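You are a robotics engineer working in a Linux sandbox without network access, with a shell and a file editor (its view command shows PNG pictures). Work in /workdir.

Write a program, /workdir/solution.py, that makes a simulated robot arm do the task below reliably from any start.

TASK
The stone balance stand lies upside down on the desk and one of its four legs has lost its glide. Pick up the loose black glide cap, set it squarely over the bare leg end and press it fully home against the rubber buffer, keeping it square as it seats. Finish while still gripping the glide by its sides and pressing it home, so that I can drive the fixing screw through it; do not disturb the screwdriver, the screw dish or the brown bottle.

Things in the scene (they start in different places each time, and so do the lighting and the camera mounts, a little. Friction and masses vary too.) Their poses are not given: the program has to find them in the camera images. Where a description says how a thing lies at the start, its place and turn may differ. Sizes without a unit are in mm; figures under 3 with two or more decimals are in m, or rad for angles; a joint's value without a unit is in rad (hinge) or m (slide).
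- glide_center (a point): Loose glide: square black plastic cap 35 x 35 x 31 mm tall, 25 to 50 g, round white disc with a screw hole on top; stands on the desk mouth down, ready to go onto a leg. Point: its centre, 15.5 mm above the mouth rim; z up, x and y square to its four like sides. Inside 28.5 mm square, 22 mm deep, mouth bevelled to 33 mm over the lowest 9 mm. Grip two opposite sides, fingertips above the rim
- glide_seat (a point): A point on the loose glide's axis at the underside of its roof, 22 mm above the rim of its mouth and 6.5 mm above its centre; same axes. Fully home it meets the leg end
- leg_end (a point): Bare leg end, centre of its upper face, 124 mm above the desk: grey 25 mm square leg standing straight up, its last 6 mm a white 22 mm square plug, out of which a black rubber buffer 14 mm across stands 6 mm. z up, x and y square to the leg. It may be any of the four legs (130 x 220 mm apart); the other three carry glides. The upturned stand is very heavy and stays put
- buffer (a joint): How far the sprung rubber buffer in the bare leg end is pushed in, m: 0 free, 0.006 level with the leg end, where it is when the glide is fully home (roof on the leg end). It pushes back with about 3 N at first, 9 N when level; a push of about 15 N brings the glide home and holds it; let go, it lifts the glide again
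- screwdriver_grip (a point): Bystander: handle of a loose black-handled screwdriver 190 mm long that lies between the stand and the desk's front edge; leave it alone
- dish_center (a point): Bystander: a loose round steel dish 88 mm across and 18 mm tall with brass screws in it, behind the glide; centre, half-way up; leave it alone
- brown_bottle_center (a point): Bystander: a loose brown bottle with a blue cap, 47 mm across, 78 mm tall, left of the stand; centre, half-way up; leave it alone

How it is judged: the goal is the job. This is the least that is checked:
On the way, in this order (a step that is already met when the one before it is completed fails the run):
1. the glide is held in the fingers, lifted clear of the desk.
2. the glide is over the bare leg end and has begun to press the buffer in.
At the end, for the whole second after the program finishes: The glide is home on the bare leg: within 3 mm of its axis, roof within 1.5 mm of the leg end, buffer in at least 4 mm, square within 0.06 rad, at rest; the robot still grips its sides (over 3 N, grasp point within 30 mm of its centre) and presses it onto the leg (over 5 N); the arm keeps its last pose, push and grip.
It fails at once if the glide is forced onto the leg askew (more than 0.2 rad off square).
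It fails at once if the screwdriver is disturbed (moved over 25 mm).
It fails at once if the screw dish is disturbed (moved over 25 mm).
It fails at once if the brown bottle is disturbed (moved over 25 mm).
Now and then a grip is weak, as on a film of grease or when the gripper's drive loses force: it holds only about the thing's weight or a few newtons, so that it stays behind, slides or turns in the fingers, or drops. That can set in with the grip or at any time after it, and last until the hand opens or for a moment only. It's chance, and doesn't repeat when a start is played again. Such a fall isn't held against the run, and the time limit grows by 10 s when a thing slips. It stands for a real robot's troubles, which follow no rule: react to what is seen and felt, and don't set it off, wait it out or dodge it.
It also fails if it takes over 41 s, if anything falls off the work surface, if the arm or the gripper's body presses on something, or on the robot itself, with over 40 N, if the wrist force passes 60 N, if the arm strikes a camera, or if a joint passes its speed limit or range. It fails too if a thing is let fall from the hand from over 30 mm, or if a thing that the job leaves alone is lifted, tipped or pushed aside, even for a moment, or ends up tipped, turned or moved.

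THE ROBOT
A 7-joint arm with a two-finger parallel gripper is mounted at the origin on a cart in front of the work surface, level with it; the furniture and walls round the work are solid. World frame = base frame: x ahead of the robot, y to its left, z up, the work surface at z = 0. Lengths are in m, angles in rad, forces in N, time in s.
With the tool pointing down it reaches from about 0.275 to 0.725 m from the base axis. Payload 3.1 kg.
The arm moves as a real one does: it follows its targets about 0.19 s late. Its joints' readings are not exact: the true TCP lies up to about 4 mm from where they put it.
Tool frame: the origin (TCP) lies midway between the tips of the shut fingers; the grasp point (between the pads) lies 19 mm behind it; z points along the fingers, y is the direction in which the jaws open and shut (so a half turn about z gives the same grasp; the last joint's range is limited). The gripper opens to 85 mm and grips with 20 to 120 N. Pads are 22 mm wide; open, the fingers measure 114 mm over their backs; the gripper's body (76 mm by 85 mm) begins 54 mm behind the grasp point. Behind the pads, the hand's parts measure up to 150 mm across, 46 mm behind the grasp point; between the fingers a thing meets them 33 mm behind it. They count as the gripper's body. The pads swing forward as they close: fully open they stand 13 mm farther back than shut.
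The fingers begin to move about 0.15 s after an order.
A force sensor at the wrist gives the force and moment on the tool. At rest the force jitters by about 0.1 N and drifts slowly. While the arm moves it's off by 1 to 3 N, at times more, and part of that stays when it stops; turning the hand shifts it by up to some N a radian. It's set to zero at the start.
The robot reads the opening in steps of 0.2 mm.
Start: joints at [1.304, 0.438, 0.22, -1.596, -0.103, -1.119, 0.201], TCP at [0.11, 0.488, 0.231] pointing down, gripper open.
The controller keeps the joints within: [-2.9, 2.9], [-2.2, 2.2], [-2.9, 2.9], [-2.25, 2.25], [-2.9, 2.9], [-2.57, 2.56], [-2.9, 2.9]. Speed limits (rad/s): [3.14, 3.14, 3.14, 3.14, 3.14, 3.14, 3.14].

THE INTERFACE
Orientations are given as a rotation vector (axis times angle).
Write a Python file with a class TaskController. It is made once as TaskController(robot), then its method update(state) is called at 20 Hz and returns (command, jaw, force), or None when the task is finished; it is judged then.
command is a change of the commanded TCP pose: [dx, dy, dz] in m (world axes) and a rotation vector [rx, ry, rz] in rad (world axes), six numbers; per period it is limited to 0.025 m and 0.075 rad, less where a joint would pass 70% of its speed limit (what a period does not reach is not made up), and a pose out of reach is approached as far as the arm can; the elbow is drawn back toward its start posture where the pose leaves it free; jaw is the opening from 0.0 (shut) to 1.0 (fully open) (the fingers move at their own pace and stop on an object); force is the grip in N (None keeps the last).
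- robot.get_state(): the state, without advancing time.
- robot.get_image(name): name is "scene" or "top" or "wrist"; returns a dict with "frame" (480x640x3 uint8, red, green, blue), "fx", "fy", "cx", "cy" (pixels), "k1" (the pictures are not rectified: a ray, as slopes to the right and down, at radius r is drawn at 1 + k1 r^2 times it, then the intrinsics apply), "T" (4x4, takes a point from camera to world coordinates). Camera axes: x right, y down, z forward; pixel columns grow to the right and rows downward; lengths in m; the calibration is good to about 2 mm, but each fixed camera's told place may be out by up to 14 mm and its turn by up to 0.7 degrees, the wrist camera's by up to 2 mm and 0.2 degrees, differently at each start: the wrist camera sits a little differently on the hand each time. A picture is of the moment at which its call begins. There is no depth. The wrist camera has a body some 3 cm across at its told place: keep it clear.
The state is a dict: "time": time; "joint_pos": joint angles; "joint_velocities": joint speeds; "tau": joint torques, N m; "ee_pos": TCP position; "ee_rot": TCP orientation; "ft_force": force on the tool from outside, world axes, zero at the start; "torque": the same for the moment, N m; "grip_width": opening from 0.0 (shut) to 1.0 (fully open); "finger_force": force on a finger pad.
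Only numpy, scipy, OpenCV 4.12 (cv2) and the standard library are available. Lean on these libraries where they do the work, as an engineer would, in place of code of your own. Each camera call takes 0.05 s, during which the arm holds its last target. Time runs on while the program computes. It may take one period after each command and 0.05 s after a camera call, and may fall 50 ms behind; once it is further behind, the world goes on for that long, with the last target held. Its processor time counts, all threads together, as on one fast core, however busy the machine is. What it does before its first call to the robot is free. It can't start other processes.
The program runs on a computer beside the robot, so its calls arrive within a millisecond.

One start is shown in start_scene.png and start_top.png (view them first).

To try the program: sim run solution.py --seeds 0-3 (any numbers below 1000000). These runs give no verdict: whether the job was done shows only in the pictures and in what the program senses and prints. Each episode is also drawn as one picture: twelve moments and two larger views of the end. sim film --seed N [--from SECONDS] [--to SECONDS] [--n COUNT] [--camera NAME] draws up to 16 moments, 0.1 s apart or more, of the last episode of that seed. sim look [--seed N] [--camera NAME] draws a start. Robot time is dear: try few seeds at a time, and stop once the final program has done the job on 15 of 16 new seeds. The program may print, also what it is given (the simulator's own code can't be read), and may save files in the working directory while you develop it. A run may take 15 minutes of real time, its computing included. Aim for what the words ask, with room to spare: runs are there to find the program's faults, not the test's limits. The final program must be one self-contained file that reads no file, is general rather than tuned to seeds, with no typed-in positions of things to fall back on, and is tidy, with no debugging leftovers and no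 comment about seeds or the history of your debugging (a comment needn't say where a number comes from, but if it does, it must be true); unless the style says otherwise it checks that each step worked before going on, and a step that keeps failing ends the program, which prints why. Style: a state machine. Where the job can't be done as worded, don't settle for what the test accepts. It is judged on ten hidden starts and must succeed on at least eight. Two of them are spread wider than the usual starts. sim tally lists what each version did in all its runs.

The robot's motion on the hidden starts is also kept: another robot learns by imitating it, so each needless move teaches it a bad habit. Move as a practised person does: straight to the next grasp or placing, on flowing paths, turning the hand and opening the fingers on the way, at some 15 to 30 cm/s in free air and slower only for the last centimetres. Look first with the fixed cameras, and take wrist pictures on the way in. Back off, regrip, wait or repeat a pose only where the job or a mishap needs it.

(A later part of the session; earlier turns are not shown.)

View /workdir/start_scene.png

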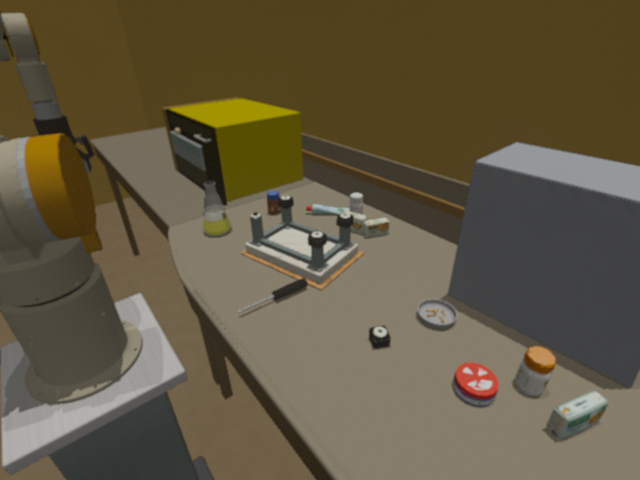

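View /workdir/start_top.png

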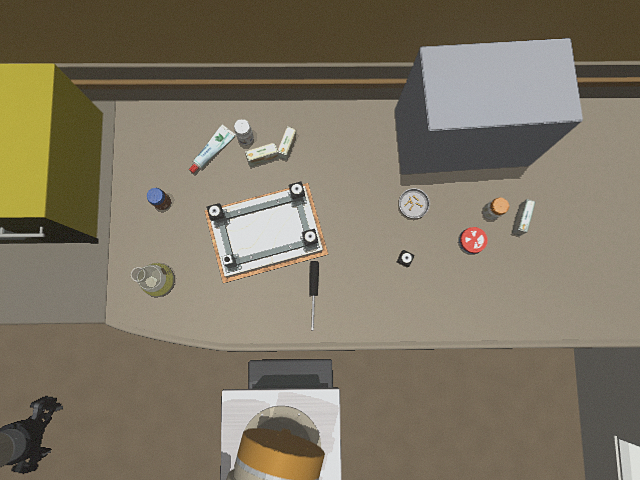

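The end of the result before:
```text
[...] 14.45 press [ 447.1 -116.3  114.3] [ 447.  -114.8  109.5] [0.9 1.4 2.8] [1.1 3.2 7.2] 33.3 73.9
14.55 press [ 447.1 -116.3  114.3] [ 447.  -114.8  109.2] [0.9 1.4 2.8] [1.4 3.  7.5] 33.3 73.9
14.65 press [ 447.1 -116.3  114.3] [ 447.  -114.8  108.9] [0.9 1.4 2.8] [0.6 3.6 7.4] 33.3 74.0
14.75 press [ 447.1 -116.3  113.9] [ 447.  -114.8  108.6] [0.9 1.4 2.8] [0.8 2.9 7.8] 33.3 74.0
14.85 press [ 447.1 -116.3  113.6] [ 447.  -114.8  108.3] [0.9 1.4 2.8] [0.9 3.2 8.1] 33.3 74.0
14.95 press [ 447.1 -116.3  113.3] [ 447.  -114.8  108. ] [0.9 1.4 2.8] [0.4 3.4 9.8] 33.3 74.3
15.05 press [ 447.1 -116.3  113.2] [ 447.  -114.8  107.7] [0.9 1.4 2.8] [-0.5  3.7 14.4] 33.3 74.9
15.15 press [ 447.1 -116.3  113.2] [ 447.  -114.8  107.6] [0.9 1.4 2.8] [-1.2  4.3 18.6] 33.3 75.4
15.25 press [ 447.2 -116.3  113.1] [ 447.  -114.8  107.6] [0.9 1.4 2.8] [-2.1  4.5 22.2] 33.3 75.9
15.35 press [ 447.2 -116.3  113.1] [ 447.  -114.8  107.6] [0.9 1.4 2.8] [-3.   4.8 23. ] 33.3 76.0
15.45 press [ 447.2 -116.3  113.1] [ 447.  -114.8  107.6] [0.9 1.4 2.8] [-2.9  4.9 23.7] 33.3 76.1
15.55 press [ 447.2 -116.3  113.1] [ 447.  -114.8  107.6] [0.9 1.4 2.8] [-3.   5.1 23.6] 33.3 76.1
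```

```bash
cd /workdir; cat > t11.py <<'E'
import pickle,sys,numpy as np
np.set_printoptions(precision=2,suppress=True,linewidth=220,floatmode='fixed',sign=' ')
log,ims=pickle.load(open(f'd/r{sys.argv[1]}.pkl','rb'))
a,b=map(float,sys.argv[2:4]);q0=None
for st,n,ref,sent,jaw in log:
    if a<=st['time']<=b:
        if q0 is None:q0=st['joint_pos'];t0=st['tau'];print(q0,t0)
        print(f"{st['time']:.2f}",n[:3],(sent-st['ee_pos'])*1e3,(st['joint_pos']-q0)*1e3,st['tau']-t0,st['ft_force'],st['torque'])
E
python3 t11.py 346260 9.0 10.9;python3 t11.py 323924 12.8 15.2
```

```text
[ 0.32  0.71  0.15 -1.52 -0.13 -0.92  0.29] [-18.10 -52.07   2.52   9.52  -5.35   3.21   0.58]
9.02 ins [-0.76 -2.02 -9.51] [ 0.00  0.00  0.00  0.00  0.00  0.00  0.00] [ 0.00  0.00  0.00  0.00  0.00  0.00  0.00] [ 0.72 -0.09 -0.48] [-0.02 -0.02  0.01]
9.12 ins [-0.85 -1.91 -7.22] [-2.77  3.26  2.86 -2.74 -1.98  5.47  1.72] [ 1.06 -1.20 -1.95 -0.15 -0.15  0.24  0.04] [-0.35  0.64  4.94] [ 0.25  0.31  0.02]
9.17 ins [-0.93 -1.85 -6.72] [-4.00  4.18  4.16 -3.81 -2.67  7.29  2.45] [ 0.75  0.41 -2.10 -0.59 -0.49  0.33  0.01] [-1.58  1.79  5.48] [ 0.43  0.44  0.02]
9.22 ins [-1.05 -1.75 -6.44] [-4.96  4.78  5.29 -4.77 -3.40  8.74  3.22] [ 0.54  1.27 -2.10 -0.75 -0.68  0.44  0.01] [-1.85  2.66  6.41] [ 0.49  0.55  0.02]
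9.27 ins [-1.20 -1.61 -6.27] [-5.78  5.23  6.37 -5.69 -4.25 10.01  4.04] [ 0.13  1.77 -2.09 -0.95 -0.74  0.51  0.02] [-2.19  2.77  6.96] [ 0.55  0.61  0.02]
9.32 ins [-1.37 -1.48 -6.18] [-6.48  5.52  7.44 -6.64 -5.27 11.15  4.94] [-0.06  2.08 -2.09 -1.02 -0.70  0.56  0.03] [-2.43  2.55  7.23] [ 0.55  0.63  0.03]
9.37 ins [-1.56 -1.34 -6.16] [-7.12  5.68  8.49 -7.64 -6.38 12.24  5.91] [-0.05  2.55 -2.05 -1.11 -0.66  0.59  0.03] [-2.45  2.39  8.05] [ 0.52  0.64  0.03]
9.42 ins [-1.75 -1.21 -6.18] [-7.71  5.77  9.51 -8.68 -7.53 13.36  6.94] [ 0.08  2.86 -1.91 -1.25 -0.56  0.62  0.05] [-2.28  2.04  8.14] [ 0.47  0.62  0.02]
9.47 ins [-1.93 -1.10 -6.22] [-8.23  5.80 10.49 -9.76 -8.69 14.50  8.03] [ 0.22  3.17 -1.72 -1.41 -0.45  0.59  0.01] [-2.25  1.69  8.74] [ 0.42  0.57  0.03]
9.52 pre [-1.95 -1.10 -4.64] [ -8.66   5.49  11.38 -10.71  -9.85  15.23   9.13] [ 0.23  3.46 -1.45 -1.96 -0.31  0.93  0.02] [-3.23  2.08 12.76] [ 0.42  0.74  0.03]
9.57 pre [-1.97 -1.09 -4.59] [ -8.99   5.23  12.22 -11.48 -11.06  15.72  10.24] [-0.26  2.57 -0.94 -2.60 -0.11  1.20  0.01] [-4.38  1.66 19.46] [ 0.39  0.98  0.02]
9.62 pre [-1.96 -1.09 -4.57] [ -9.33   4.93  13.06 -12.20 -12.18  16.08  11.27] [-0.79 -4.28 -0.40 -2.86  0.02  1.19  0.00] [-4.80  1.35 22.44] [ 0.37  1.01  0.04]
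9.67 pre [-1.97 -1.09 -4.50] [ -9.81   4.74  14.04 -12.58 -13.26  15.98  12.19] [-0.81 -9.94 -0.21 -3.79  0.20  1.09  0.03] [-5.42  1.49 25.77] [ 0.35  1.09  0.03]
9.72 pre [-1.97 -1.09 -4.33] [-10.43   4.60  15.09 -12.86 -14.21  15.78  13.03] [ -0.58 -14.00  -0.11  -4.45   0.23   0.92   0.00] [-5.93  1.26 28.67] [ 0.33  1.24  0.03]
9.77 pre [-1.97 -1.08 -4.17] [-11.07   4.42  16.14 -13.17 -15.10  15.59  13.80] [ -0.60 -17.50   0.07  -4.79   0.27   0.79   0.03] [-6.72  1.20 31.43] [ 0.34  1.39  0.02]
9.82 pre [-1.97 -1.08 -4.01] [-11.72   4.25  17.21 -13.48 -15.98  15.41  14.55] [ -0.69 -20.99   0.22  -5.12   0.27   0.63   0.01] [-7.74  1.20 34.60] [ 0.35  1.55  0.03]
9.87 pre [-1.98 -1.08 -3.85] [-12.38   4.08  18.27 -13.75 -16.85  15.21  15.25] [ -0.84 -24.57   0.36  -5.42   0.32   0.43   0.03] [-8.41  0.98 37.21] [ 0.34  1.71  0.04]
9.92 pre [-1.98 -1.08 -3.69] [-13.04   3.92  19.32 -14.02 -17.68  15.00  15.94] [ -0.98 -28.18   0.49  -5.73   0.34   0.19   0.03] [-9.29  1.22 40.42] [ 0.35  1.88  0.03]
9.97 pre [-1.98 -1.09 -3.53] [-13.70   3.77  20.36 -14.27 -18.49  14.78  16.61] [ -1.13 -31.75   0.62  -6.00   0.32  -0.05   0.01] [-10.35   1.27  43.03] [ 0.34  2.06  0.04]
10.02 pre [-1.98 -1.08 -3.37] [-14.35   3.61  21.37 -14.54 -19.29  14.57  17.25] [ -1.24 -35.29   0.78  -6.29   0.37  -0.29   0.02] [-11.16   1.14  45.70] [ 0.34  2.24  0.05]
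10.07 pre [-1.98 -1.08 -3.22] [-15.02   3.38  22.40 -14.91 -20.07  14.49  17.89] [ -1.29 -32.52   0.84  -6.35   0.37  -0.57   0.02] [-11.54   0.49  45.35] [ 0.29  2.29  0.04]
10.12 pre [-1.98 -1.08 -3.08] [-15.75   3.02  23.45 -15.48 -20.81  14.63  18.51] [ -1.07 -32.30   0.86  -5.80   0.33  -0.83   0.02] [-10.65   0.74  42.71] [ 0.26  2.14  0.04]
10.17 pre [-1.98 -1.09 -2.93] [-16.48   2.68  24.51 -16.05 -21.55  14.78  19.12] [ -0.82 -33.35   0.79  -5.40   0.36  -1.12   0.03] [-10.21   0.60  40.72] [ 0.24  2.01  0.03]
10.22 pre [-1.98 -1.09 -2.79] [-17.19   2.36  25.55 -16.56 -22.29  14.87  19.72] [ -0.69 -34.26   0.75  -5.27   0.36  -1.37   0.04] [-9.50  0.66 39.22] [ 0.22  1.94  0.04]
10.27 pre [-1.98 -1.09 -2.65] [-17.90   2.06  26.57 -17.05 -23.01  14.93  20.31] [ -0.60 -35.02   0.74  -5.10   0.34  -1.67   0.02] [-9.33  0.36 37.79] [ 0.20  1.86  0.04]
10.32 pre [-1.98 -1.10 -2.50] [-18.59   1.76  27.57 -17.53 -23.70  14.99  20.88] [ -0.44 -35.77   0.77  -4.88   0.37  -1.92   0.01] [-8.97  0.31 36.52] [ 0.19  1.80  0.04]
10.37 pre [-1.98 -1.10 -2.36] [-19.27   1.47  28.56 -18.01 -24.38  15.06  21.45] [ -0.34 -36.48   0.76  -4.65   0.36  -2.25   0.01] [-8.33  0.03 35.03] [ 0.16  1.73  0.03]
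10.42 pre [-1.98 -1.11 -2.22] [-19.94   1.17  29.52 -18.48 -25.05  15.14  22.00] [ -0.25 -37.21   0.72  -4.43   0.36  -2.51   0.03] [-8.40  0.35 33.88] [ 0.14  1.67  0.03]
10.47 pre [-1.98 -1.11 -2.07] [-20.60   0.89  30.47 -18.94 -25.70  15.21  22.55] [ -0.10 -37.99   0.73  -4.23   0.35  -2.80   0.03] [-7.96  0.05 32.16] [ 0.11  1.60  0.04]
10.52 pre [-1.97 -1.11 -1.93] [-21.25   0.61  31.40 -19.40 -26.34  15.27  23.08] [  0.01 -38.70   0.75  -4.03   0.36  -3.10   0.04] [-7.48 -0.01 30.64] [ 0.09  1.52  0.03]
10.57 pre [-1.97 -1.11 -1.78] [-21.89   0.33  32.32 -19.85 -26.96  15.34  23.61] [  0.14 -39.46   0.73  -3.80   0.36  -3.38   0.06] [-7.16  0.10 29.17] [ 0.07  1.47  0.04]
10.62 pre [-1.98 -1.12 -1.66] [-22.53   0.06  33.23 -20.28 -27.57  15.41  24.12] [  0.22 -40.19   0.71  -3.60   0.38  -3.64   0.02] [-6.88 -0.21 27.79] [ 0.04  1.39  0.04]
10.67 pre [-1.97 -1.12 -1.59] [-23.15  -0.21  34.12 -20.71 -28.17  15.46  24.63] [  0.35 -40.89   0.71  -3.36   0.35  -3.94   0.00] [-6.51 -0.26 26.28] [ 0.02  1.33  0.03]
10.72 pre [-1.97 -1.12 -1.56] [-23.76  -0.47  34.99 -21.14 -28.76  15.53  25.12] [  0.48 -41.60   0.71  -3.15   0.34  -4.23   0.02] [-6.14 -0.31 25.08] [ 0.01  1.27  0.04]
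10.77 pre [-1.97 -1.13 -1.57] [-24.36  -0.73  35.84 -21.56 -29.34  15.60  25.63] [  0.59 -42.18   0.71  -2.97   0.35  -4.46   0.00] [-5.85 -0.32 23.87] [-0.01  1.21  0.03]
10.82 pre [-1.97 -1.13 -1.58] [-24.95  -0.98  36.68 -21.96 -29.91  15.65  26.12] [  0.70 -42.62   0.69  -2.85   0.30  -4.67   0.02] [-5.50 -0.63 22.44] [-0.02  1.16  0.04]
10.87 pre [-1.97 -1.13 -1.58] [-25.50  -1.21  37.49 -22.34 -30.48  15.69  26.59] [  0.75 -43.01   0.67  -2.77   0.33  -4.81   0.02] [-5.45 -0.58 22.03] [-0.03  1.12  0.03]
[-0.44  0.53  0.24 -1.84  0.07 -0.77 -1.57] [ -9.79 -34.44  -4.59  24.70   3.06   2.59  -0.58]
12.80 ins [-0.87 -0.23 -9.06] [ 0.00  0.00  0.00  0.00  0.00  0.00  0.00] [ 0.00  0.00  0.00  0.00  0.00  0.00  0.00] [-1.11 -1.71  7.06] [-0.30  0.20  0.01]
12.85 ins [-0.85 -0.34 -9.11] [-0.03  0.74 -0.05  0.16  0.12  0.21 -0.48] [ 1.86 -0.41 -1.91 -0.11  0.17  0.80 -0.01] [-0.45 -2.95  7.22] [-0.44  0.09 -0.02]
12.90 ins [-0.86 -0.50 -9.15] [-0.06  1.46 -0.10  0.23  0.23  0.62 -0.94] [ 3.60  0.11 -3.86 -0.23  0.38  0.78 -0.00] [-0.62 -3.27  7.62] [-0.51  0.12 -0.01]
12.95 ins [-0.89 -0.68 -9.11] [-0.11  2.25 -0.18  0.11  0.39  1.44 -1.40] [ 5.00  0.14 -5.76 -0.22  0.40  0.73 -0.02] [-1.18 -3.49  7.98] [-0.57  0.24  0.00]
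13.00 ins [-0.93 -0.87 -9.13] [-0.09  3.01 -0.39  0.14  0.66  2.02 -1.90] [ 5.90  0.10 -5.47 -0.14  0.41  0.90  0.00] [-1.21 -3.35 10.20] [-0.44  0.22  0.01]
13.05 pre [-0.94 -0.86 -2.85] [ 0.01  3.35 -0.85  0.43  1.31  2.05 -2.63] [ 6.36  2.15 -5.20 -1.09  0.06  1.39  0.02] [-2.68 -1.42 16.22] [ 0.13  0.32  0.08]
13.10 pre [-0.96 -0.84 -2.79] [ 0.11  3.73 -1.29  0.94  1.92  1.78 -3.34] [ 6.41  1.86 -5.30 -1.81 -0.16  1.71  0.02] [-4.04 -0.27 22.22] [ 0.58  0.52  0.15]
13.15 pre [-0.98 -0.83 -2.80] [ 0.13  3.88 -1.65  1.28  2.56  1.57 -3.76] [  5.32 -19.95  -5.26  -0.34  -0.32  -1.10   0.02] [-4.58  0.36 19.99] [ 0.60  0.67  0.17]
13.20 pre [-1.02 -0.81 -2.84] [ 0.11  4.09 -1.96  1.81  3.12  1.15 -3.95] [  5.25 -38.00  -5.32   0.28  -0.32  -4.49   0.02] [-6.22  0.56 17.72] [ 0.53  1.05  0.22]
13.25 pre [-1.08 -0.81 -3.06] [ 0.08  4.34 -2.17  2.65  3.62  0.22 -4.02] [  5.93 -47.43  -5.47   0.57  -0.36  -4.62  -0.03] [-4.17 -0.72 11.77] [ 0.17  0.75  0.14]
13.30 pre [-1.03 -0.84 -3.34] [ 0.07  4.53 -2.32  3.58  3.95 -1.25 -4.17] [  7.00 -52.16  -5.87   0.10  -0.17  -4.94  -0.01] [-2.10 -0.80  8.31] [-0.02  0.47  0.08]
13.35 pre [-1.03 -0.83 -3.70] [ 0.10  4.46 -2.56  4.35  4.35 -2.45 -4.40] [  8.20 -53.72  -6.06  -0.19  -0.22  -5.07  -0.03] [-2.38 -1.09  8.28] [ 0.01  0.43  0.08]
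13.40 pre [-1.02 -0.83 -3.98] [ 0.14  4.45 -2.84  4.91  4.80 -3.25 -4.65] [  9.52 -53.47  -6.15  -0.26  -0.33  -5.10   0.00] [-2.20 -0.33  7.99] [ 0.06  0.38  0.07]
13.45 pre [-1.00 -0.82 -4.17] [ 0.15  4.52 -3.12  5.23  5.28 -3.61 -4.92] [ 10.86 -52.24  -6.40  -0.17  -0.45  -5.19   0.01] [-1.79 -0.06  7.80] [ 0.15  0.32  0.06]
13.50 pre [-1.00 -0.81 -4.39] [ 0.21  4.47 -3.43  5.42  5.72 -3.79 -5.20] [ 12.19 -50.39  -6.65  -0.07  -0.52  -5.20   0.00] [-1.96  0.58  7.71] [ 0.24  0.31  0.07]
13.55 pre [-1.00 -0.79 -4.56] [ 0.25  4.49 -3.71  5.54  6.15 -3.82 -5.48] [ 13.53 -48.29  -6.92   0.06  -0.66  -5.13   0.01] [-1.69  0.87  7.87] [ 0.34  0.29  0.08]
13.60 pre [-1.00 -0.78 -4.72] [ 0.28  4.51 -3.98  5.64  6.59 -3.82 -5.77] [ 14.84 -45.96  -7.22   0.10  -0.82  -4.95  -0.00] [-1.16  1.42  7.69] [ 0.45  0.26  0.07]
13.65 pre [-0.99 -0.77 -4.90] [ 0.33  4.49 -4.26  5.72  7.00 -3.83 -6.05] [ 16.12 -43.55  -7.48   0.13  -0.93  -4.71   0.00] [-1.34  2.05  7.67] [ 0.54  0.24  0.08]
13.70 pre [-0.98 -0.75 -5.06] [ 0.36  4.51 -4.53  5.80  7.40 -3.81 -6.33] [ 17.40 -41.09  -7.73   0.13  -1.04  -4.43   0.00] [-1.17  2.22  7.60] [ 0.64  0.20  0.08]
13.75 pre [-0.98 -0.75 -5.23] [ 0.41  4.51 -4.79  5.88  7.80 -3.81 -6.61] [ 18.63 -38.57  -8.01   0.12  -1.18  -4.16  -0.03] [-0.82  3.06  8.01] [ 0.74  0.17  0.08]
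13.80 pre [-0.98 -0.73 -5.41] [ 0.46  4.50 -5.06  5.96  8.19 -3.81 -6.88] [ 19.88 -36.08  -8.27   0.09  -1.27  -3.86   0.01] [-0.79  3.48  7.95] [ 0.82  0.13  0.07]
13.85 pre [-0.97 -0.71 -5.57] [ 0.48  4.51 -5.31  6.03  8.57 -3.79 -7.14] [ 21.09 -33.57  -8.53   0.08  -1.40  -3.54   0.01] [-0.42  3.86  7.69] [ 0.92  0.10  0.08]
13.90 pre [-1.00 -0.58 -5.75] [ 0.51  4.51 -5.66  6.16  8.75 -3.70 -7.39] [ 22.26 -31.05  -8.66  -0.02  -1.34  -3.19   0.01] [-0.48  3.75  7.45] [ 0.86  0.04  0.07]
13.95 pre [-1.03 -0.36 -5.96] [ 0.41  4.48 -6.05  6.33  8.90 -3.62 -7.63] [ 23.42 -28.57  -8.37  -0.36  -1.25  -2.88  -0.01] [-0.05  3.92  7.46] [ 0.89 -0.03  0.05]
14.00 pre [-1.03 -0.29 -6.13] [ 0.50  4.50 -6.38  6.44  9.12 -3.59 -7.88] [ 24.54 -26.06  -8.50  -0.49  -1.36  -2.56  -0.01] [-0.01  3.81  7.79] [ 0.88 -0.05  0.05]
14.05 pre [-1.03 -0.17 -6.31] [ 0.50  4.49 -6.68  6.53  9.30 -3.52 -8.12] [ 25.66 -23.58  -8.76  -0.45  -1.37  -2.23  -0.01] [ 0.06  3.59  7.46] [ 0.81 -0.07  0.04]
14.10 pre [-1.03  0.06 -6.50] [ 0.42  4.48 -7.13  6.68  9.45 -3.45 -8.35] [ 26.79 -21.12  -8.49  -0.64  -1.24  -1.88  -0.02] [ 0.36  3.62  7.20] [ 0.85 -0.16  0.03]
14.15 pre [-1.02  0.13 -6.67] [ 0.48  4.49 -7.43  6.76  9.64 -3.43 -8.58] [ 26.94 -18.65  -8.53  -0.77  -1.32  -1.57   0.01] [ 0.64  3.86  7.47] [ 0.85 -0.17  0.03]
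14.20 pre [-1.02  0.13 -6.84] [ 0.77  4.50 -7.78  6.82  9.84 -3.39 -8.80] [ 24.78 -16.21  -8.69  -0.78  -1.36  -1.25   0.01] [ 0.77  3.59  7.38] [ 0.78 -0.17  0.03]
14.25 pre [-1.03  0.12 -7.03] [ 1.16  4.46 -8.13  6.88  9.90 -3.38 -9.03] [ 24.41 -13.76  -8.58  -0.76  -1.21  -0.89   0.01] [ 0.58  2.84  7.43] [ 0.72 -0.17  0.02]
14.30 pre [-1.02  0.12 -7.19] [ 1.47  4.47 -8.48  6.93 10.03 -3.34 -9.25] [ 24.54 -11.32  -8.52  -0.83  -1.19  -0.56  -0.01] [ 0.78  3.09  7.22] [ 0.74 -0.19  0.02]
14.35 pre [-1.02  0.12 -7.36] [ 1.73  4.48 -8.81  7.00 10.20 -3.31 -9.47] [24.61 -8.93 -8.54 -0.91 -1.23 -0.22 -0.01] [ 0.83  3.26  7.30] [ 0.73 -0.22  0.00]
14.40 pre [-1.01  0.12 -7.53] [ 1.98  4.47 -9.13  7.06 10.37 -3.29 -9.68] [24.65 -6.50 -8.59 -0.97 -1.25  0.10  0.00] [ 0.87  3.08  7.17] [ 0.72 -0.23 -0.00]
14.45 pre [-1.01  0.12 -7.69] [ 2.22  4.47 -9.43  7.11 10.53 -3.26 -9.89] [24.63 -4.09 -8.57 -1.01 -1.23  0.46 -0.01] [ 1.09  3.17  7.18] [ 0.72 -0.25  0.00]
14.50 pre [-1.01  0.12 -7.86] [  2.46   4.47  -9.72   7.16  10.69  -3.23 -10.10] [24.63 -1.70 -8.64 -1.05 -1.23  0.79  0.00] [ 1.14  3.13  7.21] [ 0.72 -0.26 -0.00]
14.55 pre [-1.00  0.12 -8.02] [  2.68   4.47 -10.01   7.21  10.84  -3.22 -10.31] [24.61  0.68 -8.64 -1.11 -1.23  1.12 -0.01] [ 1.35  2.96  7.46] [ 0.73 -0.29 -0.01]
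14.60 pre [-1.03  0.13 -8.17] [  2.91   4.47 -10.32   7.15  11.03  -2.91 -10.53] [24.58  3.10 -8.65 -1.07 -1.23  0.71  0.01] [ 0.63  3.22  7.42] [ 0.76 -0.17  0.01]
14.65 pre [-1.04  0.13 -8.27] [  3.15   4.56 -10.64   7.11  11.23  -2.62 -10.74] [24.52  1.18 -8.57 -1.01 -1.31  0.88  0.00] [ 0.55  3.61  7.39] [ 0.80 -0.11  0.03]
14.70 pre [-1.03  0.13 -8.23] [  3.37   5.00 -10.93   7.15  11.35  -2.29 -10.93] [24.45 -0.29 -8.55 -1.02 -1.26  0.87 -0.00] [ 0.53  3.58  7.73] [ 0.76 -0.16  0.02]
14.75 pre [-1.02  0.13 -8.15] [  3.54   5.52 -11.19   7.15  11.49  -1.85 -11.12] [24.65 -1.19 -8.65 -1.00 -1.30  0.76 -0.02] [ 0.75  2.94  7.76] [ 0.80 -0.18  0.01]
14.80 pre [-1.03  0.13 -8.15] [  3.77   5.87 -11.47   7.17  11.61  -1.51 -11.31] [24.59 -0.90 -8.61 -1.04 -1.29  0.85 -0.02] [ 0.68  3.31  8.15] [ 0.78 -0.16  0.01]
14.85 pre [-1.03  0.13 -8.15] [  3.96   6.23 -11.74   7.19  11.75  -1.18 -11.50] [24.61 -0.65 -8.63 -1.04 -1.25  0.83 -0.00] [ 0.85  3.22  8.15] [ 0.79 -0.17  0.02]
14.90 pre [-1.02  0.13 -8.15] [  4.15   6.55 -12.01   7.18  11.89  -0.85 -11.68] [24.58 -0.59 -8.62 -1.05 -1.27  0.84 -0.00] [ 0.52  3.36  8.08] [ 0.80 -0.16  0.03]
14.95 pre [-1.03  0.12 -8.18] [  4.36   6.86 -12.27   7.22  12.03  -0.59 -11.89] [24.59 -0.41 -8.62 -1.05 -1.28  0.85  0.02] [ 0.41  3.39  9.77] [ 0.88 -0.16  0.03]
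15.00 pre [-1.03  0.13 -8.30] [  4.55   6.97 -12.56   7.30  12.21  -0.51 -12.11] [24.61  0.56 -8.59 -1.06 -1.31  1.09  0.01] [  0.11   3.58  11.80] [ 1.00 -0.12  0.05]
15.05 pre [-1.04  0.14 -8.41] [  4.76   7.10 -12.84   7.40  12.35  -0.45 -12.33] [24.45  1.72 -8.47 -1.08 -1.29  1.21  0.02] [-0.47  3.66 14.42] [ 1.13 -0.06  0.07]
15.10 pre [-1.05  0.13 -8.43] [  4.97   7.20 -13.10   7.46  12.52  -0.36 -12.53] [24.43  2.64 -8.45 -1.10 -1.34  1.34  0.05] [-0.84  4.08 16.60] [ 1.23 -0.02  0.08]
15.15 pre [-1.05  0.14 -8.41] [  5.16   7.30 -13.37   7.53  12.67  -0.28 -12.74] [24.35  3.50 -8.40 -1.12 -1.37  1.50  0.01] [-1.24  4.27 18.63] [ 1.37  0.02  0.10]
15.20 pre [-1.05  0.14 -8.39] [  5.36   7.39 -13.63   7.59  12.82  -0.21 -12.93] [24.34  4.13 -8.36 -1.09 -1.40  1.63  0.03] [-1.79  4.38 20.60] [ 1.46  0.06  0.12]
```

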